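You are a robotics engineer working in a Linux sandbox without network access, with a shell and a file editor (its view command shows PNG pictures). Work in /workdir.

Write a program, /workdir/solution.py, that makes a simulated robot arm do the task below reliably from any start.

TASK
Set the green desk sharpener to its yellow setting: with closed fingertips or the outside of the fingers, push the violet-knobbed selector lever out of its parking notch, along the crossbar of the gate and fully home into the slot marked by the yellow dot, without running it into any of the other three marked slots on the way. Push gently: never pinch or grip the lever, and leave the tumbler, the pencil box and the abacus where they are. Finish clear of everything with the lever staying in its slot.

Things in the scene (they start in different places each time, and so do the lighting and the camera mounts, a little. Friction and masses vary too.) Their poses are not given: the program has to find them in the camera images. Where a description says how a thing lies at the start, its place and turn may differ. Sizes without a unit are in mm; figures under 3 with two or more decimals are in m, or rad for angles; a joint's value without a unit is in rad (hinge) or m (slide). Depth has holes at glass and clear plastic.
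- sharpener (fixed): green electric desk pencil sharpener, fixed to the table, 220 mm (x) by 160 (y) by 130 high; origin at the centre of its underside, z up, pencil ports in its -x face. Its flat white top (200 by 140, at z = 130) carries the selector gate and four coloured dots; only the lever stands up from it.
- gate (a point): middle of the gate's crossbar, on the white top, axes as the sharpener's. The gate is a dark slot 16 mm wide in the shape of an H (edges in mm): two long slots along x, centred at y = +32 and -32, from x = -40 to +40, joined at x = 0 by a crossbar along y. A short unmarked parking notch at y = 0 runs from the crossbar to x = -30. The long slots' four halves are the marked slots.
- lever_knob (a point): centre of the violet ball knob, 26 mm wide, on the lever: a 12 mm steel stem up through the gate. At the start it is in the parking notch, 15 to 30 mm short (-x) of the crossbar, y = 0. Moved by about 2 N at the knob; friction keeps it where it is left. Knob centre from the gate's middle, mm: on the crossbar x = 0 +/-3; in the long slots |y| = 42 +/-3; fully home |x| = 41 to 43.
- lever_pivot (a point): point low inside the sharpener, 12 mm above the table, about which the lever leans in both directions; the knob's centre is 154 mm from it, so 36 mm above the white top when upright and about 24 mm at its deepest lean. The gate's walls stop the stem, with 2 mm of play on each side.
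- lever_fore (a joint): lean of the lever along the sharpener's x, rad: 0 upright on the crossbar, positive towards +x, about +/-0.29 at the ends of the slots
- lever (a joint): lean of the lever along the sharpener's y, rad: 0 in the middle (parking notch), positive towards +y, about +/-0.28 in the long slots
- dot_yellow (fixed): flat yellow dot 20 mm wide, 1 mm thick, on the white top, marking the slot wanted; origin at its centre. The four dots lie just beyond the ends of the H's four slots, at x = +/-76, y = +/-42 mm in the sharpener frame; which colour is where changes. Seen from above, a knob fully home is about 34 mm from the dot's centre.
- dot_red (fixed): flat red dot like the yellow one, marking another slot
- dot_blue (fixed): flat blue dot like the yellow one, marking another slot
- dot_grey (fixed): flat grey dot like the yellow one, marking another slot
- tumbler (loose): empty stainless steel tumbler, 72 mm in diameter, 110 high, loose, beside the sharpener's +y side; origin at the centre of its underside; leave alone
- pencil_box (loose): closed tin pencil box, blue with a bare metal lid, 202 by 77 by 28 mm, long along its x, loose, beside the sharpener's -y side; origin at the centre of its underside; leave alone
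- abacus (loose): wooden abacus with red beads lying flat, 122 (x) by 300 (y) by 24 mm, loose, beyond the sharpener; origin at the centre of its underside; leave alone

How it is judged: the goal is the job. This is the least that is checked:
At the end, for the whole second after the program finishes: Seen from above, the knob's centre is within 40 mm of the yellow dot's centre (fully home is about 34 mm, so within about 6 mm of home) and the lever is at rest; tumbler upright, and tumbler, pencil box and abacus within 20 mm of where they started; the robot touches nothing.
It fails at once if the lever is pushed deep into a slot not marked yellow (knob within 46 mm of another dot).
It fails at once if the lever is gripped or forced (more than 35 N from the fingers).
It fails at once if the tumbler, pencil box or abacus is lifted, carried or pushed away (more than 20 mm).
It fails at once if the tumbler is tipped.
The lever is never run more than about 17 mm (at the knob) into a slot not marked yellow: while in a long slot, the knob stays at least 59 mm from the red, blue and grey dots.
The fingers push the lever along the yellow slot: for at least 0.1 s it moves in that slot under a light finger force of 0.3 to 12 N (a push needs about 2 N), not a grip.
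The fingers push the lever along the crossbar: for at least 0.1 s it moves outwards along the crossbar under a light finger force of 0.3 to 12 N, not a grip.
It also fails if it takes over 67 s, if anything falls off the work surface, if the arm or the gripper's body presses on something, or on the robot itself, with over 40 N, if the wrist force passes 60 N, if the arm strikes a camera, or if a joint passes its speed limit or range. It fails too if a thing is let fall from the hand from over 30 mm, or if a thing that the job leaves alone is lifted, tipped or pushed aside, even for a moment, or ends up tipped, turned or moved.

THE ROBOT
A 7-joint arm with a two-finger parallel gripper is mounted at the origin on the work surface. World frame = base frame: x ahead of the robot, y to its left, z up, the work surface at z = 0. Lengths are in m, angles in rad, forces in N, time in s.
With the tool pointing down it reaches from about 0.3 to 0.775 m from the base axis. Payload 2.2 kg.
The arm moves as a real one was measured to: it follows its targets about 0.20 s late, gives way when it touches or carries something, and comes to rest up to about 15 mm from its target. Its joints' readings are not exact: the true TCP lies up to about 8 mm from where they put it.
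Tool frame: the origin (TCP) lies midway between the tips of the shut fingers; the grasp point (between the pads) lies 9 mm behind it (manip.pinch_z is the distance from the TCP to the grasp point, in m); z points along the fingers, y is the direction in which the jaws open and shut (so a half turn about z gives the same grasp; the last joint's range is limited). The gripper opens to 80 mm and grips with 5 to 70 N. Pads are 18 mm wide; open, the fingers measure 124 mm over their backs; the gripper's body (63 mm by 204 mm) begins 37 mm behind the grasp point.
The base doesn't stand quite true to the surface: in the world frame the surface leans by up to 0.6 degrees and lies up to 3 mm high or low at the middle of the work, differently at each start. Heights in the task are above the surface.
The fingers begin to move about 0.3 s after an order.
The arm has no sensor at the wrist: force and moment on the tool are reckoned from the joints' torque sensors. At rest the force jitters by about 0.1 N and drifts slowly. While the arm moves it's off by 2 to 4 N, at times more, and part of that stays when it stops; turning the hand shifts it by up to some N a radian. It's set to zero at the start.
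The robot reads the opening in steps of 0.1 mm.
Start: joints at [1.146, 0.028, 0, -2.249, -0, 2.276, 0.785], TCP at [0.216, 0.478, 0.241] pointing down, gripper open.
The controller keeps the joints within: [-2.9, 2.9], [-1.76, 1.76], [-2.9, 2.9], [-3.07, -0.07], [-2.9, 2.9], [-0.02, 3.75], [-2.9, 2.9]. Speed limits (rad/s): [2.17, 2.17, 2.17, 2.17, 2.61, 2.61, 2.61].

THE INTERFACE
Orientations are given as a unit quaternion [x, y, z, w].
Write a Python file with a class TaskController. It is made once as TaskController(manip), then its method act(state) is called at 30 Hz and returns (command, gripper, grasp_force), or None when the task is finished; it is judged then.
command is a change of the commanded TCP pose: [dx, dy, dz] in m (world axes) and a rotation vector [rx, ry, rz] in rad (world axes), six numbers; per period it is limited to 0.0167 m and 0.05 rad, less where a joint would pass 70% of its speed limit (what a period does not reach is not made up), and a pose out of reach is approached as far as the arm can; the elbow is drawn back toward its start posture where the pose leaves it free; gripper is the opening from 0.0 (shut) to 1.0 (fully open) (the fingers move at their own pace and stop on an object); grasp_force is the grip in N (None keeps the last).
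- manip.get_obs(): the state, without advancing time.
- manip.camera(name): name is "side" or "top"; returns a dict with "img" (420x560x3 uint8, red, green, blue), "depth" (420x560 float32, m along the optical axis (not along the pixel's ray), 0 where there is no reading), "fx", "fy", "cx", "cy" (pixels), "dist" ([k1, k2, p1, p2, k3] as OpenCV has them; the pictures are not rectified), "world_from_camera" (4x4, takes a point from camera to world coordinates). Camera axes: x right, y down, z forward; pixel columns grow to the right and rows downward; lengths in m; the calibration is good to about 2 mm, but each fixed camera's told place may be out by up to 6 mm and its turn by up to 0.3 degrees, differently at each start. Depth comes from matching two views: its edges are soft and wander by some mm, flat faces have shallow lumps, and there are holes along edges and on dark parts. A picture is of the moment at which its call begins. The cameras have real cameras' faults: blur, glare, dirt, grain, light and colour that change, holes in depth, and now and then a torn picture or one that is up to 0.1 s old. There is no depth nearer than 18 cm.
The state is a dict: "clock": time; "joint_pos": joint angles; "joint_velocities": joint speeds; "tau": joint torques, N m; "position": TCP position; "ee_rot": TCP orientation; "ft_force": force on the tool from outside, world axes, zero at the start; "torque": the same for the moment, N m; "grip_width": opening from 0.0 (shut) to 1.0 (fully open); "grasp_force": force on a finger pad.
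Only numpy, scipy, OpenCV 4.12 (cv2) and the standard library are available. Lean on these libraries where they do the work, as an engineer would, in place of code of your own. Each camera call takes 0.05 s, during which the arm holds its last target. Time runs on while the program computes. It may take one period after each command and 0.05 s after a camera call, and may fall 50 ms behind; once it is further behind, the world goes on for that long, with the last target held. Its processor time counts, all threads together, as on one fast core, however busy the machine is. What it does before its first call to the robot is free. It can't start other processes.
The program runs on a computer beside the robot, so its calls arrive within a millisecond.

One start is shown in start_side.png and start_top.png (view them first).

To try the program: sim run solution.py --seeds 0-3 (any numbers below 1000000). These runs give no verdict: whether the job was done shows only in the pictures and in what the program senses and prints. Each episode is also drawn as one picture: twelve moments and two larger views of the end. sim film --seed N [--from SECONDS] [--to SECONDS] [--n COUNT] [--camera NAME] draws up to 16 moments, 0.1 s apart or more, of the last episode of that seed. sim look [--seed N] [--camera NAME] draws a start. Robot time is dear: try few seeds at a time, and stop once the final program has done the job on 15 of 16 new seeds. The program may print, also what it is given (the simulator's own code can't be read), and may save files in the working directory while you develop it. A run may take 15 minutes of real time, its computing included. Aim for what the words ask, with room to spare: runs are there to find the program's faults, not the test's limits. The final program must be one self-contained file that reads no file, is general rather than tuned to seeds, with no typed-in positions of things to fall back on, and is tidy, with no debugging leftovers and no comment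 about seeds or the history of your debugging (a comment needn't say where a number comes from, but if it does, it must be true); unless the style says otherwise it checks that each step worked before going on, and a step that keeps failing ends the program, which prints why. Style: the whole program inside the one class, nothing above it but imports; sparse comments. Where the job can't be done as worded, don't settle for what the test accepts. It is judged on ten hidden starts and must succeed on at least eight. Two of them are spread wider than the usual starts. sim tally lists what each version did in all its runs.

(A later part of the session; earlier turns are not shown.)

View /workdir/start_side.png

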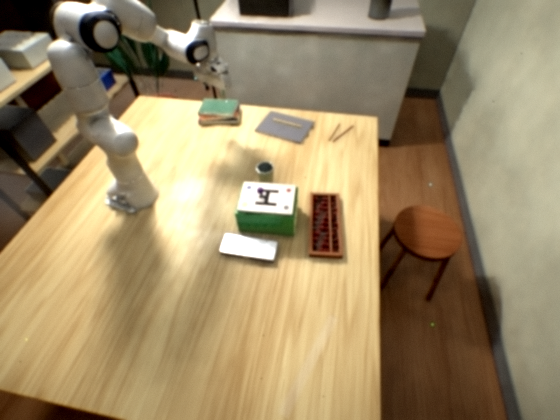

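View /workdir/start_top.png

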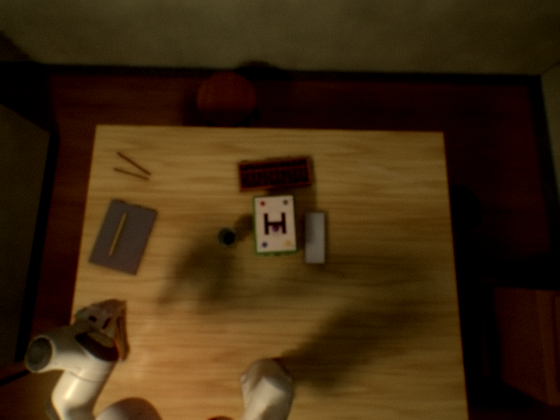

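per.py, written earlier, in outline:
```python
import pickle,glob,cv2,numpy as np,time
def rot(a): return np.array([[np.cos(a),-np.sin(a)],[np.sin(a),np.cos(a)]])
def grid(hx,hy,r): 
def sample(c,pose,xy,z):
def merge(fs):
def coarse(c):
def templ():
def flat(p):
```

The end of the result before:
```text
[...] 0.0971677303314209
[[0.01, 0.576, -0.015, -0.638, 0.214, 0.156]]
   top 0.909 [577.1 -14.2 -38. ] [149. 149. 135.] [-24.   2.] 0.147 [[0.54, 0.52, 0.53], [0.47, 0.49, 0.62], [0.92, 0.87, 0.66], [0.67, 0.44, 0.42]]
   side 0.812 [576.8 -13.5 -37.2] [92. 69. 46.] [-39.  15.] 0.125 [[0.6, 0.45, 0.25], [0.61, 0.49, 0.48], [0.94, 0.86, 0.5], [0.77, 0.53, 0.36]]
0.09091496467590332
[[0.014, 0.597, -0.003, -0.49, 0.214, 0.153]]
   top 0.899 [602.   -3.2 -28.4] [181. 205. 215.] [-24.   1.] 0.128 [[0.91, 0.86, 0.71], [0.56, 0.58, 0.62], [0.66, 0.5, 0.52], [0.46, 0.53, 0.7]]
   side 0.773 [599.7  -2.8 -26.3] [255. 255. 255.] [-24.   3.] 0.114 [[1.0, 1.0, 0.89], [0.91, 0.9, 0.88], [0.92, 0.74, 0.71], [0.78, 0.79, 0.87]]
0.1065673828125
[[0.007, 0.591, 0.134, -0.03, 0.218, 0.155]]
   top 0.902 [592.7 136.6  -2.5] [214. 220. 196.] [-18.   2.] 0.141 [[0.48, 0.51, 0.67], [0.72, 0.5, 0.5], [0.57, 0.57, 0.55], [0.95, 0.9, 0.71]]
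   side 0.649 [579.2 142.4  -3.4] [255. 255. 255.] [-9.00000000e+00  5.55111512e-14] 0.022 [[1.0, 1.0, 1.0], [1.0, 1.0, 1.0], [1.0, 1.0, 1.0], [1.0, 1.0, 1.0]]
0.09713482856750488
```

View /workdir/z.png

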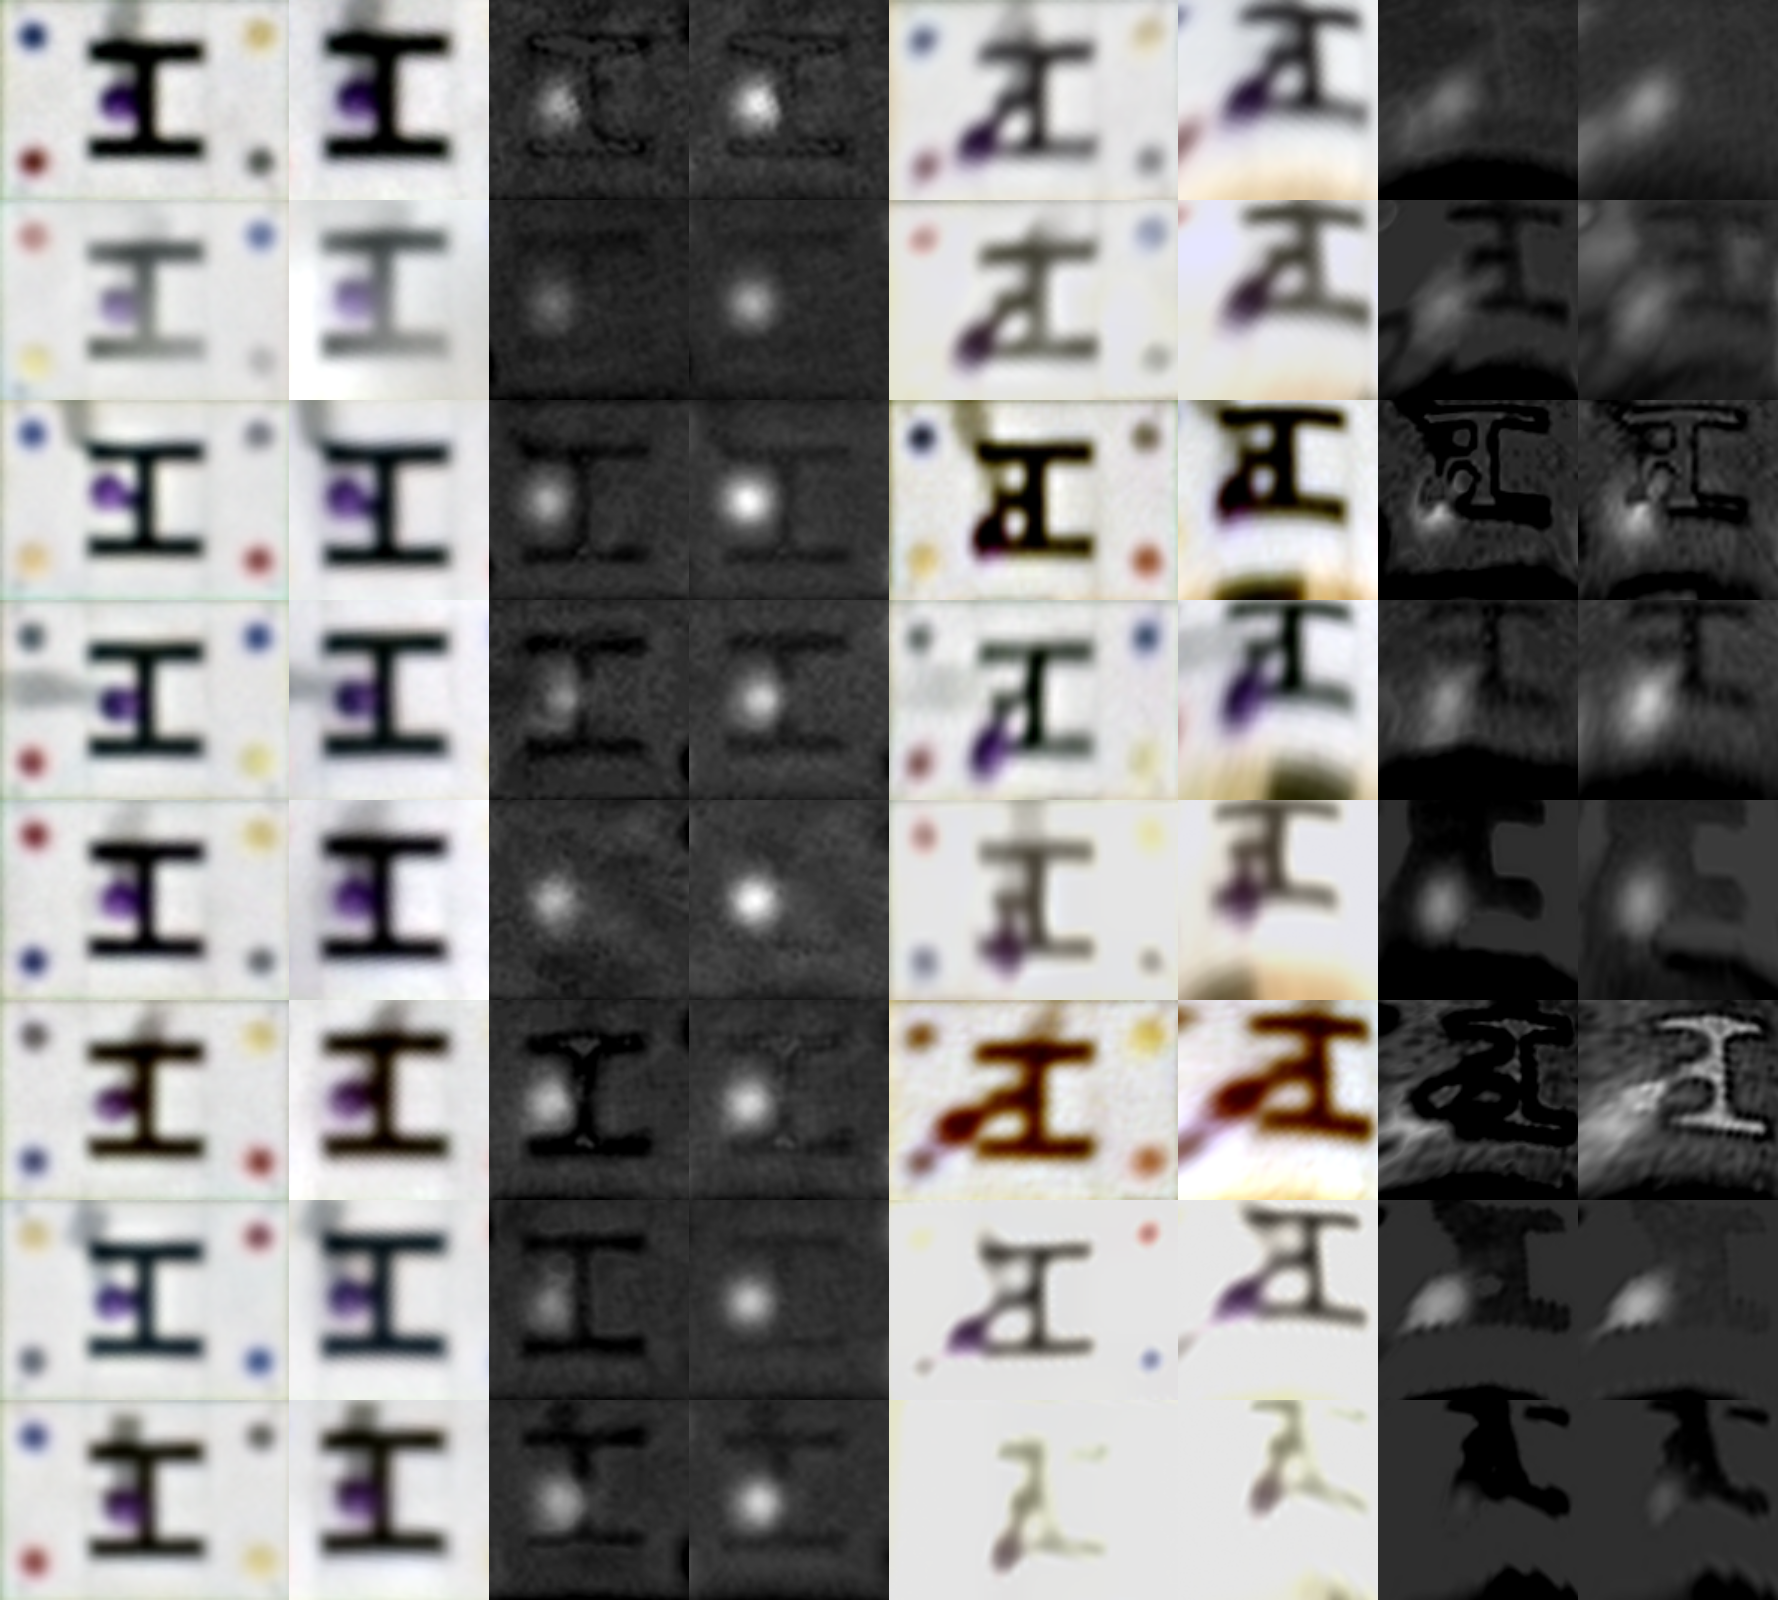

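```bash
cd /workdir; mkdir -p logs; sed '/^if __name__/,$d' per.py > exp.py; cat >> exp.py <<'E'
from scipy.spatial.transform import Rotation as Ro
from collections import deque
class TaskController:
    def __init__(s,m):
        s.m=m;s.g=None;s.log=[];s.tag='';s.pics=[]
    def act(s,st):
        s.st=st
        if s.g is None:
            s.cmd=st['position'].copy();s.goal=s.cmd.copy();s.bias=np.zeros(3);s.R=Ro.from_quat(st['ee_rot']);s.Rg=s.R
            s.h=deque([s.goal.copy()]*7,7);s.I=np.zeros((3,3));s.g=s.run()
        try: next(s.g)
        except StopIteration:
            pickle.dump((s.log,s.pics,s.pose),open('/workdir/logs/e_%d.pkl'%int(time.time()*1000),'wb'));return None
        s.h.append(s.goal.copy())
        s.bias=np.clip(s.bias+0.06*s.I@(s.h[0]-st['position']),-.025,.025)
        d=s.goal+s.bias-s.cmd;s.cmd=s.cmd+d
        r=(s.Rg*s.R.inv()).as_rotvec();s.R=s.Rg
        s.log.append((s.tag,st,s.goal.copy(),s.cmd.copy(),s.R.as_quat()))
        return np.r_[d,r],0.0,20
    def move(s,p,T,R=None):
        a=s.goal.copy();R0=s.Rg;rv=np.zeros(3) if R is None else (R*R0.inv()).as_rotvec();n=int(T*30)
        for i in range(1,n+1):
            u=.5-.5*np.cos(np.pi*i/n);s.goal=a+(p-a)*u;s.Rg=Ro.from_rotvec(rv*u)*R0;yield
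    def wait(s,T):
        for i in range(int(T*30)):yield
    def W(s,x,y,z): return np.r_[s.pose[:2]+rot(s.pose[2])@[x,y],TOP+z]
    def push(s,d,v,L,F):
        s.I=np.eye(3)-np.outer(d,d);f0=s.st['ft_force'].copy()
        for i in range(int(L/v*30)):
            s.goal=s.goal+d*v/30;yield
            if (f0-s.st['ft_force'])@d>F:break
        s.tag+='h';yield from s.wait(.7)
        s.end=s.st['position'].copy();print(s.tag,s.st['clock'],rot(-s.pose[2])@(s.end[:2]-s.pose[:2]),s.end[2],s.st['ft_force']-f0)
        s.tag+='b';yield from s.move(s.goal-d*.02,.7);s.I=np.eye(3)
    def shot(s):
        s.pics.append((s.tag,{n:[s.m.camera(n) for i in range(2)] for n in('top','side')}))
    def run(s):
        c=merge([s.m.camera('top') for i in range(3)]);o=coarse(c);cc,s.pose,fl=fine(c,o[0][1:4]);print(cc,s.pose)
        dots=[(fl[np.hypot(G[...,0]-a*.076,G[...,1]-b*.042)<.007].mean(0)@[0,1,-1],a,b) for a in(-1,1) for b in(-1,1)]
        _,sx,sy=max(dots);print(sx,sy)
        R=Ro.from_euler('z',s.pose[2])*Ro.from_euler('x',np.pi)
        ex=s.W(1,0,0)-s.W(0,0,0);ey=s.W(0,1,0)-s.W(0,0,0)
        s.tag='go';yield from s.move(s.W(-.072,0,.11),3,R);yield from s.wait(.7)
        s.I=np.eye(3);s.tag='dn';yield from s.move(s.W(-.072,0,.025),1.2);yield from s.wait(1.2)
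        s.tag='z';yield from s.push(np.array([0,0,-1.]),.015,.05,6);z0=s.end[2]-TOP
        s.tag='p1a';yield from s.move(s.W(-.072,0,z0+.016),.5);yield from s.wait(1);s.shot()
        s.tag='p1';yield from s.push(ex,.02,.075,8);x0=(s.end-s.W(0,0,0))@ex+.022
        s.tag='up';yield from s.move(s.goal+[0,0,.05],.8);yield from s.move(s.W(x0,-sy*.045,z0+.066),1);s.shot()
        yield from s.move(s.W(x0,-sy*.045,z0+.016),.8);yield from s.wait(1)
        s.tag='p2';yield from s.push(ey*sy,.02,.09,8);y0=(s.end-s.W(0,0,0))@ey+sy*.027
        s.tag='up';yield from s.move(s.goal+[0,0,.05],.8);yield from s.move(s.W(x0-sx*.04,y0,z0+.066),1);s.shot()
        yield from s.move(s.W(x0-sx*.04,y0,z0+.016),.8);yield from s.wait(1)
        s.tag='p3';yield from s.push(ex*sx,.02,.085,8)
        s.tag='up';yield from s.move(s.goal+[0,0,.07],.8);yield from s.move(np.array([.36,s.pose[1],.25]),1.5);yield from s.wait(.5);s.shot()
E
time sim run exp.py --seeds 0; ls pics logs
```

```text
seed 0: ran (39.22 s)
  peaks (forces smoothed over 0.04 s; joint_speed as a share of its limit): {'wrist_N': 11.2, 'joint_speed': 0.43}
  printed:
    0.8904402341844115 [ 0.61507355  0.05454822 -0.39026882]
    -1 1
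    zh 9.1167 [-0.07390778 -0.00089084] 0.13692151353539372 [-2.40334948  1.04957767  8.50041014]
    p1h 15.95 [-0.0160357   0.00027378] 0.15192331814804466 [-6.90214267  1.54573532  1.33102505]
    p2h 24.7833 [0.00611082 0.01187336] 0.1518384890322375 [-3.46992649 -8.51225013 -0.33367406]
    p3h 34.2167 [-0.01834406  0.03847048] 0.15147863757551602 [ 8.64183898 -3.96622812 -3.26370807]
seed 0 drawn, picture: /workdir/pics/film_9_0.png
1 run
logs:
e_1799219684721.pkl

pics:
film_9_0.png

real	0m26.852s
user	0m0.025s
sys	0m0.005s
```

View /workdir/pics/film_9_0.png

```bash
cd /workdir; cat > pl.py <<'E'
import pickle,glob,sys,numpy as np
from scipy.spatial.transform import Rotation as Ro
from per import rot
log,pics,pose=pickle.load(open(sorted(glob.glob('logs/e_*'))[-1],'rb'))
L=lambda p:np.r_[rot(-pose[2])@(p[:2]-pose[:2]),p[2]-.13]*1e3
np.set_printoptions(precision=1,suppress=True,linewidth=200,floatmode='fixed')
for i,(tag,st,g,c,q) in enumerate(log):
    if i%5==0:
        f=st['ft_force']
        print('%5.2f %-4s'%(st['clock'],tag),'pos',L(st['position']),'cmd-pos',L(c)-L(st['position']),'F',np.r_[rot(-pose[2])@f[:2],f[2]],'r',np.degrees((Ro.from_quat(st['ee_rot'])*Ro.from_quat(q).inv()).as_rotvec()))
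E
python3 pl.py
```

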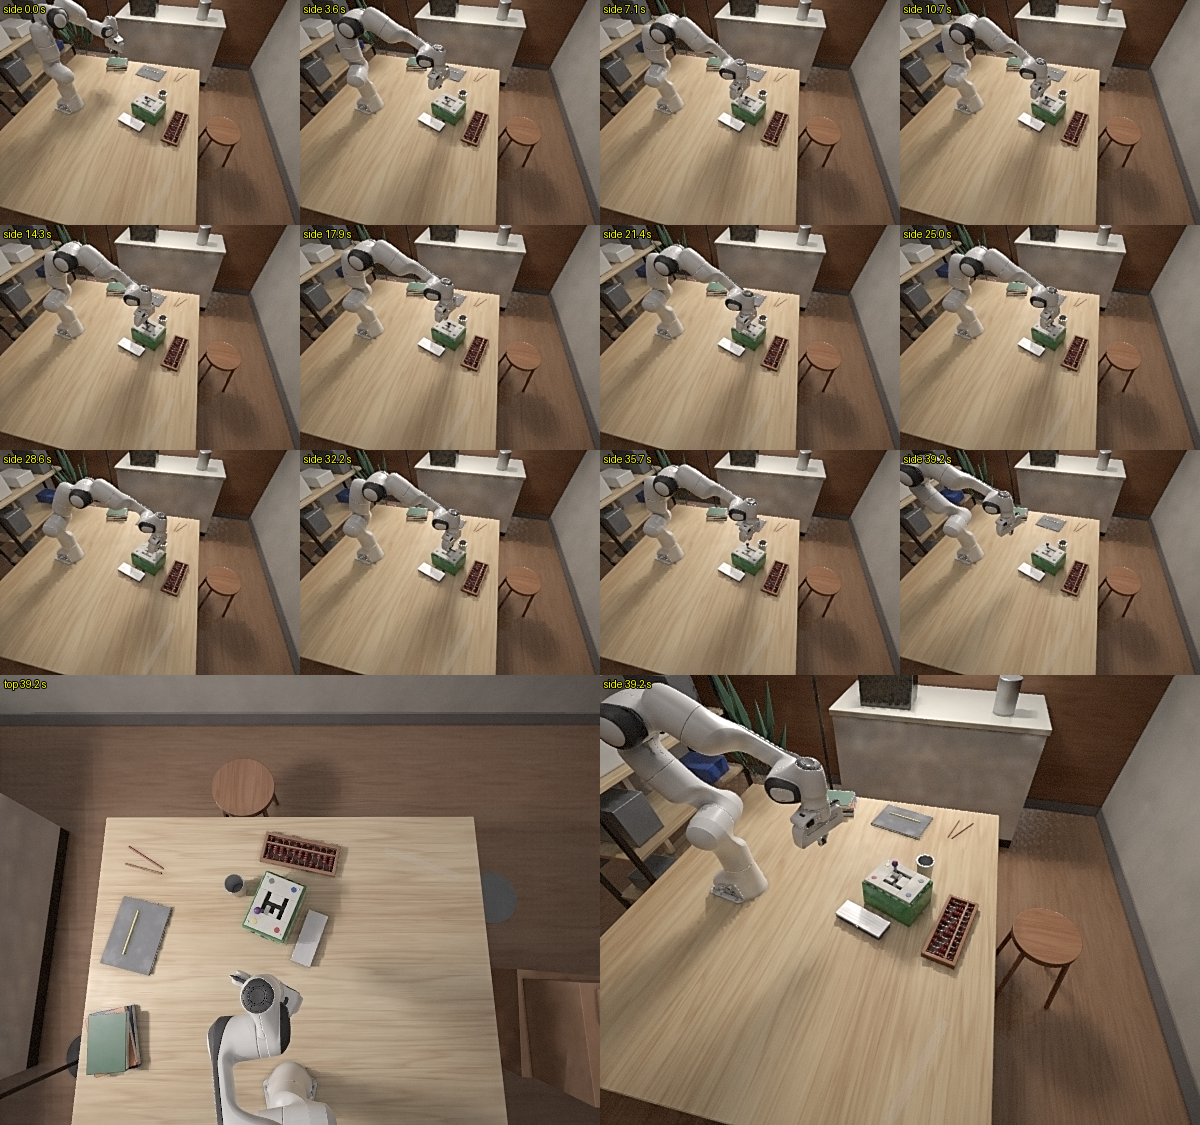

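```text
 0.00 go   pos [-530.0  240.1  110.6] cmd-pos [ 0.1 -0.1 -0.0] F [0.0 0.0 0.0] r [-0.0  0.0  0.0]
 0.32 go   pos [-530.0  240.1  110.6] cmd-pos [ 5.0 -2.6 -0.0] F [-0.0 -0.1 -0.0] r [-0.0  0.0  1.0]
 0.48 go   pos [-528.4  239.6  110.2] cmd-pos [15.1 -8.3  0.4] F [-0.7 -0.0 -0.6] r [-0.1  0.0  3.0]
 0.65 go   pos [-518.8  236.8  107.8] cmd-pos [ 23.6 -15.0   2.8] F [-0.6  0.4 -0.1] r [-0.3  0.2  5.0]
 0.82 go   pos [-501.1  230.3  105.3] cmd-pos [ 29.9 -21.1   5.3] F [-1.2  1.8 -0.4] r [-0.7  0.4  6.6]
 0.98 go   pos [-477.5  219.5  104.9] cmd-pos [ 35.5 -25.5   5.6] F [ 0.7  1.5 -1.0] r [-0.9  0.6  8.0]
 1.15 go   pos [-449.0  204.8  105.6] cmd-pos [ 40.5 -28.4   4.9] F [ 1.2  0.9 -1.6] r [-0.9  0.9  9.1]
 1.32 go   pos [-416.3  187.4  106.2] cmd-pos [ 44.6 -30.3   4.3] F [ 0.6  0.7 -0.3] r [-0.8  1.1  9.9]
 1.48 go   pos [-380.2  167.9  106.5] cmd-pos [ 47.3 -31.2   3.9] F [ 2.3  0.6 -1.3] r [-0.5  1.3 10.4]
 1.65 go   pos [-341.6  146.7  106.7] cmd-pos [ 48.6 -30.8   3.6] F [ 5.1  1.9 -1.9] r [-0.4  1.3 10.8]
 1.82 go   pos [-302.1  124.6  107.0] cmd-pos [ 48.8 -29.5   3.2] F [ 5.7  0.1 -1.6] r [-0.2  1.3 10.8]
 1.98 go   pos [-264.6  100.5  107.1] cmd-pos [ 49.4 -25.5   3.1] F [ 6.3  0.9 -1.7] r [ 0.1  1.2 10.5]
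 2.15 go   pos [-229.8   76.1  108.7] cmd-pos [ 50.1 -19.7   1.5] F [ 5.0 -0.9 -3.1] r [ 0.4  0.9 10.0]
 2.32 go   pos [-195.3   55.2  110.8] cmd-pos [ 47.5 -15.5  -0.7] F [ 5.6 -2.1 -0.5] r [0.5 0.4 9.3]
 2.48 go   pos [-162.6   37.2  111.2] cmd-pos [ 42.0 -11.8  -1.1] F [ 7.3 -3.7 -2.1] r [ 0.1 -0.0  8.4]
 2.65 go   pos [-133.7   22.4  110.5] cmd-pos [34.9 -8.3 -0.5] F [ 8.9 -3.7 -1.1] r [-0.3 -0.4  7.2]
 2.82 go   pos [-109.8   11.1  109.6] cmd-pos [26.6 -5.2  0.4] F [ 7.7 -4.9 -0.8] r [-0.3 -0.7  5.7]
 2.98 go   pos [-91.5   2.5 108.7] cmd-pos [17.3 -1.4  1.3] F [ 8.5 -4.2 -0.6] r [-0.4 -0.8  4.0]
 3.15 go   pos [-79.4  -3.5 108.1] cmd-pos [7.4 3.5 1.9] F [ 9.9 -5.2 -1.9] r [-0.5 -0.8  2.2]
 3.32 go   pos [-74.3  -5.1 107.7] cmd-pos [2.3 5.1 2.3] F [ 9.2 -5.4 -0.7] r [-0.6 -0.8  1.3]
 3.48 go   pos [-74.0  -3.8 107.4] cmd-pos [2.0 3.8 2.6] F [ 8.5 -5.7 -0.4] r [-0.6 -0.7  1.1]
 3.65 go   pos [-74.4  -2.9 107.4] cmd-pos [2.4 2.9 2.6] F [ 8.5 -5.9 -0.8] r [-0.5 -0.7  1.1]
 3.82 go   pos [-74.3  -2.7 107.3] cmd-pos [2.3 2.7 2.7] F [ 8.6 -5.9 -0.8] r [-0.4 -0.7  1.0]
 3.98 dn   pos [-74.3  -2.7 107.2] cmd-pos [ 3.0  3.5 -0.4] F [ 8.4 -6.0 -0.7] r [-0.3 -0.7  1.0]
 4.15 dn   pos [-74.6  -2.5 106.2] cmd-pos [ 4.0  4.0 -9.9] F [ 8.5 -5.5 -0.1] r [-0.3 -0.5  1.0]
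 4.32 dn   pos [-75.6  -2.8 100.1] cmd-pos [  5.9   5.2 -20.5] F [ 8.9 -5.2 -0.8] r [-0.4  0.1  1.0]
 4.48 dn   pos [-74.3  -2.2  87.6] cmd-pos [  5.5   5.3 -27.7] F [ 8.4 -5.5 -0.1] r [-0.7  0.4  1.0]
 4.65 dn   pos [-71.7  -0.5  69.2] cmd-pos [  3.2   3.9 -28.0] F [ 7.9 -6.6 -0.3] r [-0.8  0.5  0.9]
 4.82 dn   pos [-70.5   0.7  48.5] cmd-pos [  1.6   2.7 -20.9] F [ 8.1 -6.1 -0.7] r [-0.9  0.6  0.8]
 4.98 dn   pos [-70.2   0.9  31.6] cmd-pos [ 0.9  2.2 -9.6] F [ 7.9 -6.2 -1.5] r [-1.0  0.8  0.7]
 5.15 dn   pos [-70.1   0.9  22.5] cmd-pos [0.2 1.9 0.1] F [ 7.6 -6.7 -1.0] r [-1.0  0.8  0.7]
 5.32 dn   pos [-70.0   1.1  21.2] cmd-pos [-0.6  1.4  2.5] F [ 7.8 -6.8 -0.4] r [-0.9  0.8  0.7]
 5.48 dn   pos [-70.0   1.3  21.1] cmd-pos [-1.1  0.9  3.8] F [ 7.8 -6.8 -0.2] r [-0.8  0.8  0.7]
 5.65 dn   pos [-70.2   1.4  20.9] cmd-pos [-1.5  0.4  5.2] F [ 7.7 -7.0 -0.2] r [-0.7  0.9  0.7]
 5.82 dn   pos [-70.3   1.5  20.8] cmd-pos [-1.9 -0.2  6.5] F [ 7.9 -6.8 -0.3] r [-0.6  0.9  0.7]
 5.98 dn   pos [-70.3   1.6  21.0] cmd-pos [-2.5 -0.8  7.6] F [ 7.9 -6.9 -0.4] r [-0.5  0.9  0.6]
 6.15 dn   pos [-70.0   1.9  22.1] cmd-pos [-3.3 -1.5  7.5] F [ 7.9 -6.4 -1.3] r [-0.4  0.8  0.6]
 6.32 z    pos [-69.7   2.1  23.4] cmd-pos [-4.3 -2.4  5.0] F [ 8.0 -6.3 -1.6] r [-0.3  0.7  0.6]
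 6.48 z    pos [-70.1   1.9  23.5] cmd-pos [-4.6 -2.8  2.4] F [ 8.3 -6.1 -1.2] r [-0.2  0.7  0.6]
 6.65 z    pos [-71.6   0.9  21.9] cmd-pos [-3.3 -2.2  1.5] F [ 8.4 -5.8 -0.9] r [-0.2  0.9  0.5]
 6.82 z    pos [-72.8   0.1  20.2] cmd-pos [-2.0 -1.5  0.6] F [ 7.9 -5.4 -1.1] r [-0.1  1.0  0.5]
 6.98 z    pos [-73.6  -0.4  18.9] cmd-pos [-0.8 -1.0 -0.5] F [ 7.6 -5.2 -0.8] r [-0.0  1.0  0.5]
 7.15 z    pos [-74.2  -0.7  17.8] cmd-pos [ 0.4 -0.4 -1.9] F [ 7.4 -5.2 -0.6] r [0.0 0.9 0.5]
 7.32 z    pos [-74.6  -1.0  17.0] cmd-pos [ 1.5  0.1 -3.6] F [ 7.9 -5.1 -0.9] r [0.1 0.9 0.4]
 7.48 z    pos [-74.6  -1.1  15.6] cmd-pos [ 2.3  0.5 -4.7] F [ 8.4 -5.3 -1.0] r [0.2 0.8 0.4]
 7.65 z    pos [-74.4  -1.0  13.1] cmd-pos [ 2.8  0.8 -4.7] F [ 8.6 -4.7 -1.0] r [0.2 0.8 0.4]
 7.82 z    pos [-74.2  -1.0  10.3] cmd-pos [ 3.3  1.0 -4.4] F [ 8.8 -4.3 -1.1] r [0.2 0.8 0.4]
 7.98 z    pos [-74.0  -1.0   7.6] cmd-pos [ 3.8  1.3 -4.2] F [ 8.9 -4.5 -0.8] r [0.2 0.8 0.4]
 8.15 z    pos [-73.9  -0.9   7.0] cmd-pos [ 4.2  1.5 -6.2] F [ 7.5 -5.1  2.2] r [0.3 0.8 0.4]
 8.32 z    pos [-73.9  -0.9   7.0] cmd-pos [ 4.8  1.7 -8.6] F [ 6.9 -5.5  3.7] r [0.3 0.8 0.3]
 8.48 zh   pos [-73.9  -0.9   7.0] cmd-pos [ 5.4  2.0 -9.6] F [ 6.2 -6.0  5.2] r [0.4 0.8 0.3]
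 8.65 zh   pos [-73.9  -0.9   7.0] cmd-pos [ 6.0  2.3 -9.6] F [ 6.0 -6.2  5.7] r [0.4 0.8 0.3]
 8.82 zh   pos [-73.9  -0.9   6.9] cmd-pos [ 6.5  2.5 -9.6] F [ 5.7 -6.2  6.1] r [0.4 0.8 0.3]
 8.98 zh   pos [-73.9  -0.9   6.9] cmd-pos [ 7.1  2.8 -9.5] F [ 5.6 -6.4  6.7] r [0.5 0.8 0.3]
 9.15 zhb  pos [-73.9  -0.9   6.9] cmd-pos [ 7.7  3.1 -9.1] F [ 5.4 -6.5  7.1] r [0.5 0.8 0.3]
 9.32 zhb  pos [-73.9  -0.9   6.9] cmd-pos [ 8.2  3.3 -4.5] F [ 5.0 -6.7  7.2] r [0.5 0.8 0.3]
 9.48 zhb  pos [-73.8  -0.8   7.0] cmd-pos [8.7 3.6 2.6] F [ 4.2 -7.2  5.8] r [0.5 0.8 0.4]
 9.65 zhb  pos [-72.6  -0.2   8.1] cmd-pos [7.9 3.1 7.6] F [ 8.5 -5.5 -0.9] r [0.5 0.7 0.4]
 9.82 p1a  pos [-69.2   1.7  11.2] cmd-pos [4.0 1.0 6.2] F [ 9.0 -6.1 -0.9] r [0.5 0.2 0.4]
 9.98 p1a  pos [-67.6   2.5  12.8] cmd-pos [ 1.2 -0.6  8.0] F [ 8.9 -6.8 -0.2] r [ 0.6 -0.0  0.4]
10.15 p1a  pos [-67.3   2.7  13.0] cmd-pos [-0.4 -1.5 13.0] F [ 8.9 -6.5 -0.3] r [ 0.6 -0.1  0.5]
10.32 p1a  pos [-67.0   3.0  15.6] cmd-pos [-2.1 -2.7 13.4] F [ 9.4 -7.0 -0.6] r [ 0.6 -0.2  0.5]
10.48 p1a  pos [-67.1   3.0  20.1] cmd-pos [-3.6 -3.6 10.1] F [ 9.1 -5.7 -0.7] r [ 0.6 -0.3  0.5]
10.65 p1a  pos [-67.2   2.9  23.0] cmd-pos [-4.9 -4.4  7.4] F [ 9.2 -6.0 -0.4] r [ 0.6 -0.3  0.5]
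10.82 p1a  pos [-67.3   2.8  23.9] cmd-pos [-6.3 -5.2  6.3] F [ 9.1 -5.9 -0.2] r [ 0.6 -0.3  0.5]
10.98 p1a  pos [-68.0   2.3  23.5] cmd-pos [-6.9 -5.5  6.4] F [ 9.4 -5.6 -0.4] r [ 0.6 -0.2  0.5]
11.15 p1a  pos [-69.4   1.5  23.1] cmd-pos [-6.4 -5.2  6.8] F [ 9.1 -5.9 -0.7] r [ 0.6 -0.1  0.5]
11.32 p1   pos [-70.6   0.8  23.0] cmd-pos [-5.0 -4.8  6.8] F [ 8.9 -6.2 -1.0] r [ 0.6 -0.0  0.5]
11.68 p1   pos [-71.6   0.1  23.3] cmd-pos [-0.7 -4.1  6.4] F [ 8.8 -5.7 -1.0] r [0.6 0.0 0.4]
11.85 p1   pos [-71.0  -1.0  23.3] cmd-pos [ 2.1 -2.9  6.3] F [ 8.8 -5.7 -1.3] r [0.6 0.0 0.3]
12.02 p1   pos [-70.1  -2.5  23.3] cmd-pos [ 4.5 -0.9  6.1] F [ 9.1 -5.7 -1.6] r [0.6 0.0 0.2]
12.18 p1   pos [-68.8  -3.2  24.0] cmd-pos [6.5 0.8 5.2] F [ 8.7 -5.5 -2.0] r [ 0.5 -0.1  0.1]
12.35 p1   pos [-66.5  -2.9  25.9] cmd-pos [7.5 1.4 2.7] F [ 7.6 -5.3 -1.3] r [ 0.6 -0.4  0.0]
12.52 p1   pos [-64.2  -2.4  27.5] cmd-pos [ 8.6  1.6 -0.1] F [ 8.0 -5.4 -1.4] r [ 0.6 -0.5 -0.0]
12.68 p1   pos [-61.5  -1.8  27.4] cmd-pos [ 9.2  1.7 -1.5] F [ 7.9 -5.5 -1.1] r [ 0.6 -0.6 -0.1]
12.85 p1   pos [-58.4  -1.2  25.9] cmd-pos [ 9.4  1.6 -1.0] F [ 8.3 -4.8 -0.4] r [ 0.6 -0.6 -0.2]
13.02 p1   pos [-55.1  -0.7  24.3] cmd-pos [ 9.5  1.3 -0.0] F [ 9.0 -5.6 -0.4] r [ 0.5 -0.6 -0.3]
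13.18 p1   pos [-51.7  -0.3  23.4] cmd-pos [9.4 1.0 0.6] F [ 8.6 -5.3  0.0] r [ 0.5 -0.6 -0.4]
13.35 p1   pos [-48.3  -0.0  23.1] cmd-pos [9.4 0.8 0.9] F [ 8.0 -6.4 -0.1] r [ 0.5 -0.6 -0.5]
13.52 p1   pos [-45.0   0.1  23.1] cmd-pos [9.4 0.6 0.9] F [ 6.8 -6.0 -0.1] r [ 0.5 -0.6 -0.6]
13.68 p1   pos [-42.1   0.2  23.0] cmd-pos [9.8 0.5 0.9] F [ 5.5 -6.8  0.8] r [ 0.4 -0.5 -0.8]
13.85 p1   pos [-41.0   0.3  23.3] cmd-pos [12.1  0.3  0.5] F [ 5.5 -6.8  0.8] r [ 0.4 -0.3 -0.8]
14.02 p1   pos [-38.3   0.3  23.9] cmd-pos [12.7  0.3 -0.3] F [ 4.9 -6.3  0.7] r [ 0.4 -0.3 -0.9]
14.18 p1   pos [-34.9   0.3  24.5] cmd-pos [12.6  0.1 -1.3] F [ 4.9 -6.4  1.5] r [ 0.4 -0.4 -1.1]
14.35 p1   pos [-31.4   0.2  24.9] cmd-pos [12.5  0.1 -2.3] F [ 4.8 -6.3  1.2] r [ 0.4 -0.4 -1.1]
14.52 p1   pos [-28.1   0.3  24.4] cmd-pos [12.5 -0.0 -2.3] F [ 5.2 -6.7  1.5] r [ 0.4 -0.4 -1.1]
14.68 p1   pos [-24.9   0.4  23.3] cmd-pos [12.6 -0.2 -1.5] F [ 5.2 -6.4  0.2] r [ 0.4 -0.4 -1.1]
14.85 p1   pos [-21.6   0.4  22.3] cmd-pos [12.6 -0.3 -0.4] F [ 5.6 -6.6  0.1] r [ 0.4 -0.4 -1.1]
15.02 p1   pos [-18.3   0.3  21.8] cmd-pos [12.6 -0.4  0.5] F [ 5.7 -6.3 -0.1] r [ 0.4 -0.3 -1.1]
15.18 p1   pos [-16.0   0.3  21.7] cmd-pos [13.8 -0.5  0.8] F [ 2.9 -7.2  1.3] r [ 0.4 -0.1 -1.1]
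15.35 p1h  pos [-16.0   0.3  21.8] cmd-pos [14.3 -0.6  1.1] F [ 1.8 -7.6  1.2] r [ 0.4  0.2 -1.0]
15.52 p1h  pos [-16.0   0.3  21.9] cmd-pos [14.4 -0.7  1.4] F [ 1.6 -7.8  0.9] r [ 0.4  0.4 -1.0]
15.68 p1h  pos [-16.0   0.3  21.9] cmd-pos [14.4 -0.7  1.6] F [ 2.0 -7.6  0.7] r [ 0.4  0.4 -1.0]
15.85 p1h  pos [-16.0   0.3  21.9] cmd-pos [14.4 -0.8  1.9] F [ 1.9 -7.5  0.5] r [ 0.4  0.5 -1.0]
16.02 p1hb pos [-16.0   0.3  21.9] cmd-pos [13.4 -0.9  2.2] F [ 2.0 -7.4  0.2] r [ 0.4  0.5 -1.0]
16.18 p1hb pos [-16.1   0.3  21.9] cmd-pos [ 8.1 -1.0  2.5] F [ 2.3 -7.7  0.2] r [ 0.4  0.5 -1.0]
16.35 p1hb pos [-16.2   0.6  21.9] cmd-pos [ 0.9 -1.4  2.8] F [ 3.3 -8.3  0.2] r [ 0.4  0.5 -1.0]
16.52 p1hb pos [-16.6   0.8  21.7] cmd-pos [-4.0 -1.8  3.4] F [ 6.9 -7.5 -0.5] r [ 0.4  0.5 -0.9]
16.68 up   pos [-17.6   1.3  21.1] cmd-pos [-3.7 -2.7  5.3] F [ 7.6 -6.9 -0.8] r [ 0.4  0.6 -0.7]
16.85 up   pos [-18.6   1.7  20.6] cmd-pos [-2.4 -3.5 15.5] F [ 7.7 -6.7 -1.4] r [ 0.4  0.7 -0.7]
17.02 up   pos [-17.5   2.3  24.6] cmd-pos [-3.2 -4.7 27.9] F [ 8.1 -7.2 -2.0] r [ 0.4  0.3 -0.7]
17.18 up   pos [-17.3   2.4  36.5] cmd-pos [-3.5 -5.6 33.4] F [ 8.0 -6.0 -2.2] r [ 0.5 -0.1 -0.6]
17.35 up   pos [-18.3   1.6  55.1] cmd-pos [-2.3 -5.3 25.8] F [ 9.0 -6.9 -1.7] r [ 0.5 -0.3 -0.7]
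17.52 up   pos [-19.5   0.3  71.4] cmd-pos [-0.0 -5.4 11.0] F [ 8.9 -9.0 -2.6] r [ 0.6 -0.4 -0.7]
17.68 up   pos [-19.7  -0.9  77.5] cmd-pos [  4.2 -10.5   4.0] F [ 7.7 -8.4 -3.6] r [ 0.6 -0.5 -0.8]
17.85 up   pos [-17.7  -5.1  77.5] cmd-pos [  8.5 -16.7   2.6] F [ 6.7 -6.2 -3.0] r [ 0.5 -0.5 -1.0]
18.02 up   pos [-12.9 -14.4  77.5] cmd-pos [ 10.9 -19.4   1.2] F [ 8.4 -5.7 -1.2] r [ 0.5 -0.5 -1.0]
18.18 up   pos [ -6.5 -27.5  77.4] cmd-pos [ 10.5 -16.2  -0.1] F [ 8.5 -5.2 -1.8] r [ 0.4 -0.5 -1.0]
18.35 up   pos [ -1.0 -39.9  76.5] cmd-pos [ 8.7 -8.6 -0.4] F [ 9.1 -7.1 -1.7] r [ 0.3 -0.4 -1.1]
18.72 up   pos [  2.8 -48.4  74.0] cmd-pos [ 6.0  0.5 -0.4] F [ 8.9 -6.7 -0.1] r [ 0.3 -0.2 -1.0]
18.88 up   pos [  3.0 -48.3  73.2] cmd-pos [  6.7   1.4 -10.5] F [ 9.5 -6.8  0.2] r [ 0.3 -0.1 -1.0]
19.05 up   pos [  2.2 -48.7  67.1] cmd-pos [  8.5   2.9 -21.0] F [10.6 -7.2  0.2] r [ 0.3  0.3 -1.0]
19.22 up   pos [  3.2 -48.4  53.6] cmd-pos [  8.5   3.7 -23.5] F [ 9.0 -5.2  0.6] r [ 0.2  0.6 -1.0]
19.38 up   pos [  4.6 -47.7  35.9] cmd-pos [  7.6   3.9 -14.3] F [ 7.8 -6.7 -1.9] r [ 0.1  0.7 -1.0]
19.55 up   pos [  5.0 -46.9  22.2] cmd-pos [ 7.6  3.8 -0.9] F [ 9.0 -4.9 -0.8] r [ 0.1  0.9 -0.9]
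19.72 up   pos [  5.4 -46.1  18.6] cmd-pos [7.4 3.4 3.9] F [ 8.9 -4.6  0.3] r [ 0.1  0.9 -0.9]
19.88 up   pos [  6.9 -44.9  20.2] cmd-pos [5.8 2.3 3.2] F [ 8.5 -4.9 -0.4] r [ 0.1  0.7 -0.8]
20.05 up   pos [  7.7 -44.3  21.2] cmd-pos [4.5 1.5 2.9] F [ 8.4 -4.7 -0.1] r [ 0.2  0.5 -0.8]
20.22 up   pos [  7.8 -44.0  21.3] cmd-pos [3.9 1.0 3.2] F [ 8.4 -4.6 -0.2] r [ 0.2  0.5 -0.8]
20.38 up   pos [  7.7 -43.9  21.3] cmd-pos [3.4 0.6 3.7] F [ 8.5 -4.7 -0.3] r [ 0.2  0.5 -0.8]
20.55 p2   pos [  7.7 -43.9  21.3] cmd-pos [2.9 3.1 4.2] F [ 8.7 -4.8 -0.2] r [ 0.2  0.5 -0.8]
20.72 p2   pos [  7.2 -42.6  21.4] cmd-pos [2.9 5.2 4.6] F [ 9.1 -4.6 -0.4] r [ 0.2  0.5 -0.7]
20.88 p2   pos [  6.7 -39.8  21.9] cmd-pos [3.2 5.7 4.4] F [ 8.6 -5.3 -0.1] r [ 0.3  0.4 -0.4]
21.05 p2   pos [  6.5 -36.9  22.8] cmd-pos [3.3 6.2 3.7] F [ 8.4 -5.5 -0.4] r [ 0.4  0.3 -0.2]
21.22 p2   pos [  6.3 -34.3  23.7] cmd-pos [3.3 6.9 2.7] F [ 8.5 -5.4  0.3] r [0.5 0.2 0.0]
21.38 p2   pos [  6.1 -32.4  24.3] cmd-pos [3.4 8.3 1.8] F [ 8.4 -6.7  0.1] r [0.5 0.1 0.2]
21.55 p2   pos [  6.1 -31.9  24.3] cmd-pos [ 3.4 11.1  1.3] F [ 8.3 -6.8 -0.1] r [0.5 0.1 0.2]
21.72 p2   pos [  6.2 -29.3  24.4] cmd-pos [ 3.3 11.9  0.8] F [ 8.6 -7.0 -0.4] r [0.5 0.0 0.3]
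21.88 p2   pos [  6.2 -25.5  24.6] cmd-pos [ 3.1 11.5  0.2] F [ 8.8 -6.6  0.7] r [ 0.6 -0.1  0.3]
22.05 p2   pos [  6.3 -21.8  24.6] cmd-pos [ 3.0 11.1 -0.4] F [ 8.0 -6.7  1.0] r [ 0.6 -0.2  0.3]
22.22 p2   pos [  6.3 -18.3  24.6] cmd-pos [ 2.9 10.9 -0.9] F [ 8.2 -6.7  0.6] r [ 0.6 -0.2  0.3]
22.38 p2   pos [  6.3 -14.8  24.5] cmd-pos [ 2.8 10.7 -1.2] F [ 8.0 -6.3  1.0] r [ 0.7 -0.3  0.3]
22.55 p2   pos [  6.3 -11.2  24.3] cmd-pos [ 2.6 10.5 -1.5] F [ 8.3 -6.7  0.8] r [ 0.7 -0.4  0.3]
22.72 p2   pos [ 6.4 -7.7 24.1] cmd-pos [ 2.5 10.3 -1.7] F [ 8.8 -7.1  0.2] r [ 0.7 -0.5  0.3]
22.88 p2   pos [ 6.4 -4.2 23.8] cmd-pos [ 2.4 10.1 -1.6] F [ 8.4 -6.0  0.9] r [ 0.7 -0.5  0.4]
23.05 p2   pos [ 6.4 -0.7 23.4] cmd-pos [ 2.3 10.0 -1.5] F [ 8.8 -7.6  1.3] r [ 0.7 -0.6  0.4]
23.22 p2   pos [ 6.4  2.7 23.0] cmd-pos [ 2.1  9.9 -1.1] F [ 8.5 -7.3  0.9] r [ 0.7 -0.6  0.4]
23.38 p2   pos [ 6.3  5.9 22.6] cmd-pos [ 2.0 10.0 -0.6] F [ 8.5 -7.4  0.4] r [ 0.7 -0.6  0.3]
23.55 p2   pos [ 6.3  9.0 22.1] cmd-pos [ 2.0 10.2  0.0] F [ 8.9 -7.3  0.4] r [ 0.7 -0.6  0.3]
23.72 p2   pos [ 6.3 11.8 21.6] cmd-pos [ 1.9 10.8  0.9] F [  8.5 -11.3   1.8] r [ 0.7 -0.5  0.3]
23.88 p2   pos [ 6.2 11.7 21.7] cmd-pos [ 1.8 14.2  1.1] F [  8.4 -11.3   0.1] r [ 0.5 -0.3  0.3]
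24.05 p2   pos [ 6.2 11.8 21.7] cmd-pos [ 1.8 17.4  1.4] F [  8.4 -12.7  -0.3] r [ 0.4 -0.1  0.3]
24.22 p2h  pos [ 6.2 11.9 21.8] cmd-pos [ 1.8 17.4  1.7] F [  8.4 -13.8   0.1] r [0.3 0.1 0.2]
24.38 p2h  pos [ 6.1 11.9 21.8] cmd-pos [ 1.8 17.4  2.1] F [  8.7 -14.0  -0.2] r [0.3 0.2 0.2]
24.55 p2h  pos [ 6.1 11.9 21.8] cmd-pos [ 1.7 17.4  2.4] F [  8.7 -13.9  -0.4] r [0.3 0.2 0.2]
24.72 p2h  pos [ 6.1 11.9 21.8] cmd-pos [ 1.7 17.4  2.7] F [  8.7 -13.9  -0.6] r [0.3 0.2 0.2]
24.88 p2hb pos [ 6.1 11.9 21.8] cmd-pos [ 1.6 15.7  3.0] F [  8.7 -13.9  -0.6] r [0.3 0.2 0.2]
25.05 p2hb pos [ 6.1 11.8 21.8] cmd-pos [1.6 9.7 3.3] F [  8.5 -13.5  -0.6] r [0.3 0.2 0.2]
25.22 p2hb pos [ 6.2 11.6 21.8] cmd-pos [1.4 2.7 3.7] F [  7.4 -11.4  -0.5] r [0.3 0.2 0.2]
25.38 p2hb pos [ 6.4 11.3 21.8] cmd-pos [ 1.1 -1.6  4.0] F [ 6.7 -9.2 -0.5] r [0.3 0.2 0.2]
25.55 up   pos [ 6.6 11.0 21.8] cmd-pos [ 0.8 -2.0  6.2] F [ 7.7 -7.6 -0.4] r [0.2 0.2 0.1]
25.72 up   pos [ 6.6 10.9 21.9] cmd-pos [ 0.6 -2.9 17.1] F [ 7.9 -7.2 -0.9] r [0.2 0.2 0.1]
25.88 up   pos [ 7.5 11.1 25.8] cmd-pos [-0.7 -4.0 30.5] F [ 8.2 -6.5 -1.7] r [ 0.2 -0.1  0.1]
26.05 up   pos [ 8.0 11.0 39.8] cmd-pos [-1.7 -5.0 33.4] F [ 8.7 -5.8  0.2] r [ 0.3 -0.3  0.1]
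26.22 up   pos [ 7.9 10.4 59.3] cmd-pos [-2.2 -5.3 22.7] F [ 8.5 -6.9 -1.7] r [ 0.3 -0.4  0.0]
26.38 up   pos [ 6.9  9.3 73.9] cmd-pos [ 0.0 -3.5  8.4] F [ 8.0 -7.4 -1.8] r [ 0.3 -0.5 -0.0]
26.55 up   pos [ 6.6  8.9 77.8] cmd-pos [6.8 1.7 3.3] F [ 8.2 -7.4 -2.0] r [ 0.3 -0.6 -0.0]
26.72 up   pos [ 7.6  9.4 78.7] cmd-pos [16.4  9.3  0.8] F [ 7.3 -8.0 -2.0] r [ 0.3 -0.5 -0.0]
26.88 up   pos [14.4 13.0 80.3] cmd-pos [21.8 15.3 -2.8] F [ 7.1 -9.1 -1.0] r [ 0.3 -0.6 -0.0]
27.05 up   pos [25.6 19.7 79.3] cmd-pos [20.8 17.4 -4.0] F [ 8.1 -7.0 -1.3] r [ 0.3 -0.7  0.0]
27.22 up   pos [36.6 28.4 76.3] cmd-pos [15.1 13.8 -2.3] F [ 8.0 -5.4 -1.1] r [ 0.3 -0.6  0.3]
27.58 up   pos [48.6 38.8 70.8] cmd-pos [ 3.0  4.0 -0.1] F [ 8.5 -5.3 -0.4] r [ 0.3 -0.5  0.6]
27.75 up   pos [49.1 39.1 69.8] cmd-pos [  1.5   3.6 -10.6] F [ 8.4 -5.6 -0.1] r [ 0.3 -0.4  0.6]
27.92 up   pos [48.0 38.7 63.6] cmd-pos [  1.9   4.1 -20.8] F [ 8.1 -5.1  0.4] r [0.3 0.1 0.6]
28.08 up   pos [47.3 38.7 50.0] cmd-pos [  2.2   4.2 -22.1] F [ 8.2 -5.8  0.5] r [0.2 0.7 0.6]
28.25 up   pos [47.9 39.4 33.2] cmd-pos [  1.0   3.4 -11.8] F [ 7.8 -5.7 -1.2] r [0.2 0.8 0.6]
28.42 up   pos [48.1 39.7 21.5] cmd-pos [ 0.2  2.9 -0.1] F [ 8.7 -5.3 -0.4] r [0.2 0.9 0.6]
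28.58 up   pos [48.2 39.9 19.3] cmd-pos [-0.6  2.3  3.1] F [ 9.4 -5.3 -0.1] r [0.2 0.9 0.6]
28.75 up   pos [48.4 40.1 19.4] cmd-pos [-1.4  1.8  4.1] F [ 9.3 -5.0 -0.1] r [0.2 0.9 0.7]
28.92 up   pos [48.3 40.2 19.4] cmd-pos [-2.1  1.4  5.1] F [ 9.2 -5.0 -0.3] r [0.2 0.9 0.7]
29.08 up   pos [48.3 40.2 19.4] cmd-pos [-2.8  1.0  6.2] F [ 9.2 -5.1 -0.1] r [0.2 0.9 0.7]
29.25 up   pos [48.3 40.2 19.5] cmd-pos [-3.5  0.5  7.2] F [ 9.1 -5.1 -0.3] r [0.2 0.9 0.7]
29.42 p3   pos [48.5 40.3 20.1] cmd-pos [-7.0  0.0  7.5] F [ 9.3 -5.1 -0.7] r [0.2 0.8 0.7]
29.58 p3   pos [47.4 40.5 21.1] cmd-pos [-9.3 -0.6  7.2] F [ 8.9 -5.1 -1.2] r [0.2 0.8 0.7]
29.75 p3   pos [44.5 40.4 21.9] cmd-pos [-9.7 -1.1  6.8] F [ 9.8 -4.7 -1.7] r [0.2 0.9 0.7]
29.92 p3   pos [41.3 40.2 22.5] cmd-pos [-9.8 -1.2  6.4] F [ 9.2 -4.3 -1.6] r [0.2 0.9 0.7]
30.08 p3   pos [37.9 39.7 22.7] cmd-pos [-9.8 -1.0  6.2] F [ 9.9 -4.8 -1.1] r [0.2 0.9 0.7]
30.25 p3   pos [34.6 39.3 22.8] cmd-pos [-9.8 -0.8  6.1] F [ 9.5 -4.4 -0.8] r [0.2 0.9 0.7]
30.42 p3   pos [31.3 39.0 22.9] cmd-pos [-9.8 -0.6  6.1] F [10.4 -4.5 -1.0] r [0.2 0.9 0.7]
30.58 p3   pos [27.9 38.9 22.9] cmd-pos [-9.7 -0.5  6.1] F [10.6 -4.9 -0.7] r [0.2 0.9 0.6]
30.75 p3   pos [25.2 38.9 23.0] cmd-pos [-10.4  -0.5   6.0] F [11.5 -4.6 -0.6] r [0.2 0.8 0.6]
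30.92 p3   pos [23.8 38.8 23.2] cmd-pos [-12.3  -0.3   5.7] F [11.9 -4.7  0.1] r [0.2 0.6 0.6]
31.08 p3   pos [20.9 39.0 23.4] cmd-pos [-12.8  -0.6   5.5] F [11.8 -5.2  0.1] r [0.2 0.5 0.6]
31.25 p3   pos [17.7 38.9 23.6] cmd-pos [-12.9  -0.6   5.1] F [12.5 -4.8 -0.3] r [0.2 0.5 0.6]
31.42 p3   pos [14.4 39.0 23.7] cmd-pos [-12.9  -0.6   4.8] F [12.4 -4.9 -0.4] r [0.2 0.5 0.6]
31.58 p3   pos [11.1 39.0 23.7] cmd-pos [-12.9  -0.7   4.5] F [11.8 -5.1 -0.1] r [0.2 0.5 0.6]
31.75 p3   pos [ 7.7 39.0 23.7] cmd-pos [-12.9  -0.8   4.3] F [11.7 -5.2  0.4] r [0.2 0.5 0.6]
31.92 p3   pos [ 4.4 39.1 23.6] cmd-pos [-12.9  -0.8   4.2] F [12.2 -5.1  0.4] r [0.2 0.5 0.6]
32.08 p3   pos [ 1.0 39.0 23.4] cmd-pos [-12.9  -0.8   4.2] F [12.3 -4.9  0.5] r [0.2 0.5 0.6]
32.25 p3   pos [-2.3 38.9 23.2] cmd-pos [-12.9  -0.8   4.4] F [11.9 -5.3  0.3] r [0.2 0.5 0.6]
32.42 p3   pos [-5.6 38.8 22.9] cmd-pos [-12.9  -0.7   4.6] F [11.7 -4.5  0.2] r [0.2 0.5 0.5]
32.58 p3   pos [-8.9 38.7 22.5] cmd-pos [-13.0  -0.6   5.1] F [11.9 -5.5 -0.5] r [0.2 0.6 0.5]
32.75 p3   pos [-12.1  38.6  22.1] cmd-pos [-13.1  -0.4   5.6] F [11.8 -5.8  0.3] r [0.2 0.6 0.5]
32.92 p3   pos [-15.3  38.4  21.7] cmd-pos [-13.3  -0.1   6.4] F [10.8 -6.5  0.1] r [0.2 0.6 0.5]
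33.08 p3   pos [-18.1  38.4  21.3] cmd-pos [-13.8   0.2   7.3] F [13.5 -6.7 -1.1] r [0.2 0.6 0.5]
33.25 p3   pos [-18.1  38.3  21.3] cmd-pos [-17.1   0.3   7.7] F [14.4 -5.7 -1.0] r [0.2 0.2 0.4]
33.42 p3   pos [-18.2  38.4  21.3] cmd-pos [-20.3   0.4   8.2] F [16.5 -5.5 -1.7] r [ 0.3 -0.1  0.3]
33.58 p3h  pos [-18.3  38.4  21.4] cmd-pos [-21.5   0.5   8.6] F [18.1 -5.5 -2.7] r [ 0.3 -0.4  0.3]
33.75 p3h  pos [-18.3  38.4  21.4] cmd-pos [-21.5   0.6   9.0] F [18.6 -5.3 -3.2] r [ 0.4 -0.6  0.2]
33.92 p3h  pos [-18.3  38.5  21.5] cmd-pos [-21.5   0.8   9.4] F [18.6 -5.5 -3.3] r [ 0.4 -0.7  0.2]
34.08 p3h  pos [-18.3  38.5  21.5] cmd-pos [-21.5   0.9   9.8] F [18.8 -5.4 -3.5] r [ 0.4 -0.7  0.2]
34.25 p3hb pos [-18.3  38.5  21.5] cmd-pos [-21.1   1.0  10.3] F [18.8 -5.6 -3.7] r [ 0.4 -0.7  0.2]
34.42 p3hb pos [-18.3  38.5  21.5] cmd-pos [-16.5   1.1  10.7] F [18.8 -5.6 -3.8] r [ 0.4 -0.7  0.2]
34.58 p3hb pos [-18.3  38.4  21.5] cmd-pos [-9.3  1.3 11.1] F [18.0 -5.2 -3.4] r [ 0.4 -0.7  0.2]
34.75 p3hb pos [-18.1  38.3  21.6] cmd-pos [-3.5  1.5 11.4] F [15.2 -5.2 -4.1] r [ 0.4 -0.7  0.2]
34.92 up   pos [-17.8  38.4  21.9] cmd-pos [-2.2  1.6 11.7] F [11.5 -6.2 -2.0] r [ 0.4 -0.7  0.2]
35.08 up   pos [-17.6  38.6  23.4] cmd-pos [-2.9  1.6 20.3] F [ 9.2 -5.8 -0.6] r [ 0.3 -0.5  0.2]
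35.25 up   pos [-17.5  39.0  29.4] cmd-pos [-3.4  1.1 34.4] F [ 8.6 -6.2 -1.5] r [ 0.3 -0.4  0.2]
35.42 up   pos [-17.4  39.9  46.0] cmd-pos [-3.9  0.1 40.6] F [ 8.7 -7.4 -2.2] r [ 0.3 -0.3  0.3]
35.58 up   pos [-17.5  40.4  70.4] cmd-pos [-4.2 -0.9 31.6] F [ 8.7 -7.6 -0.9] r [ 0.3 -0.3  0.3]
35.75 up   pos [-18.3  39.9  91.7] cmd-pos [-4.7 -1.4 12.6] F [ 8.2 -6.3 -0.5] r [ 0.3 -0.5  0.4]
35.92 up   pos [-19.5  39.2 100.3] cmd-pos [-15.1  -8.2   3.7] F [ 7.2 -7.4  0.0] r [ 0.3 -0.5  0.4]
36.08 up   pos [-23.6  36.7  98.6] cmd-pos [-34.8 -20.9   6.3] F [ 8.8 -5.8  1.0] r [ 0.3 -0.1  0.4]
36.25 up   pos [-40.3  26.5  95.7] cmd-pos [-52.3 -32.4  12.9] F [10.2 -4.4 -0.8] r [0.1 1.0 0.4]
36.42 up   pos [-67.6   9.8  98.4] cmd-pos [-65.1 -41.3  15.5] F [ 8.5 -5.3 -1.9] r [-0.0  1.6  0.4]
36.58 up   pos [-104.3  -12.7  105.1] cmd-pos [-69.4 -45.0  13.7] F [ 9.3 -4.6  0.2] r [-0.1  2.0  0.4]
36.75 up   pos [-146.0  -38.3  112.5] cmd-pos [-63.8 -42.7   9.9] F [ 8.1 -6.1 -2.2] r [-0.2  2.3  0.3]
36.92 up   pos [-185.6  -63.0  118.1] cmd-pos [-50.9 -35.3   6.4] F [10.2 -4.5 -0.6] r [-0.2  2.0  0.3]
37.08 up   pos [-217.6  -83.1  120.7] cmd-pos [-32.8 -24.7   4.5] F [ 8.8 -5.9 -0.9] r [-0.1  1.3  0.2]
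37.25 up   pos [-239.5  -96.7  121.8] cmd-pos [-11.6 -12.3   2.9] F [ 9.6 -7.4  0.3] r [0.0 0.8 0.2]
37.42 up   pos [-248.6 -102.3  122.5] cmd-pos [ 0.7 -5.5  1.4] F [10.1 -7.1 -0.0] r [0.1 0.3 0.2]
37.58 up   pos [-249.5 -103.3  122.6] cmd-pos [ 5.6 -2.7  0.6] F [10.6 -6.9  0.1] r [0.2 0.2 0.1]
```

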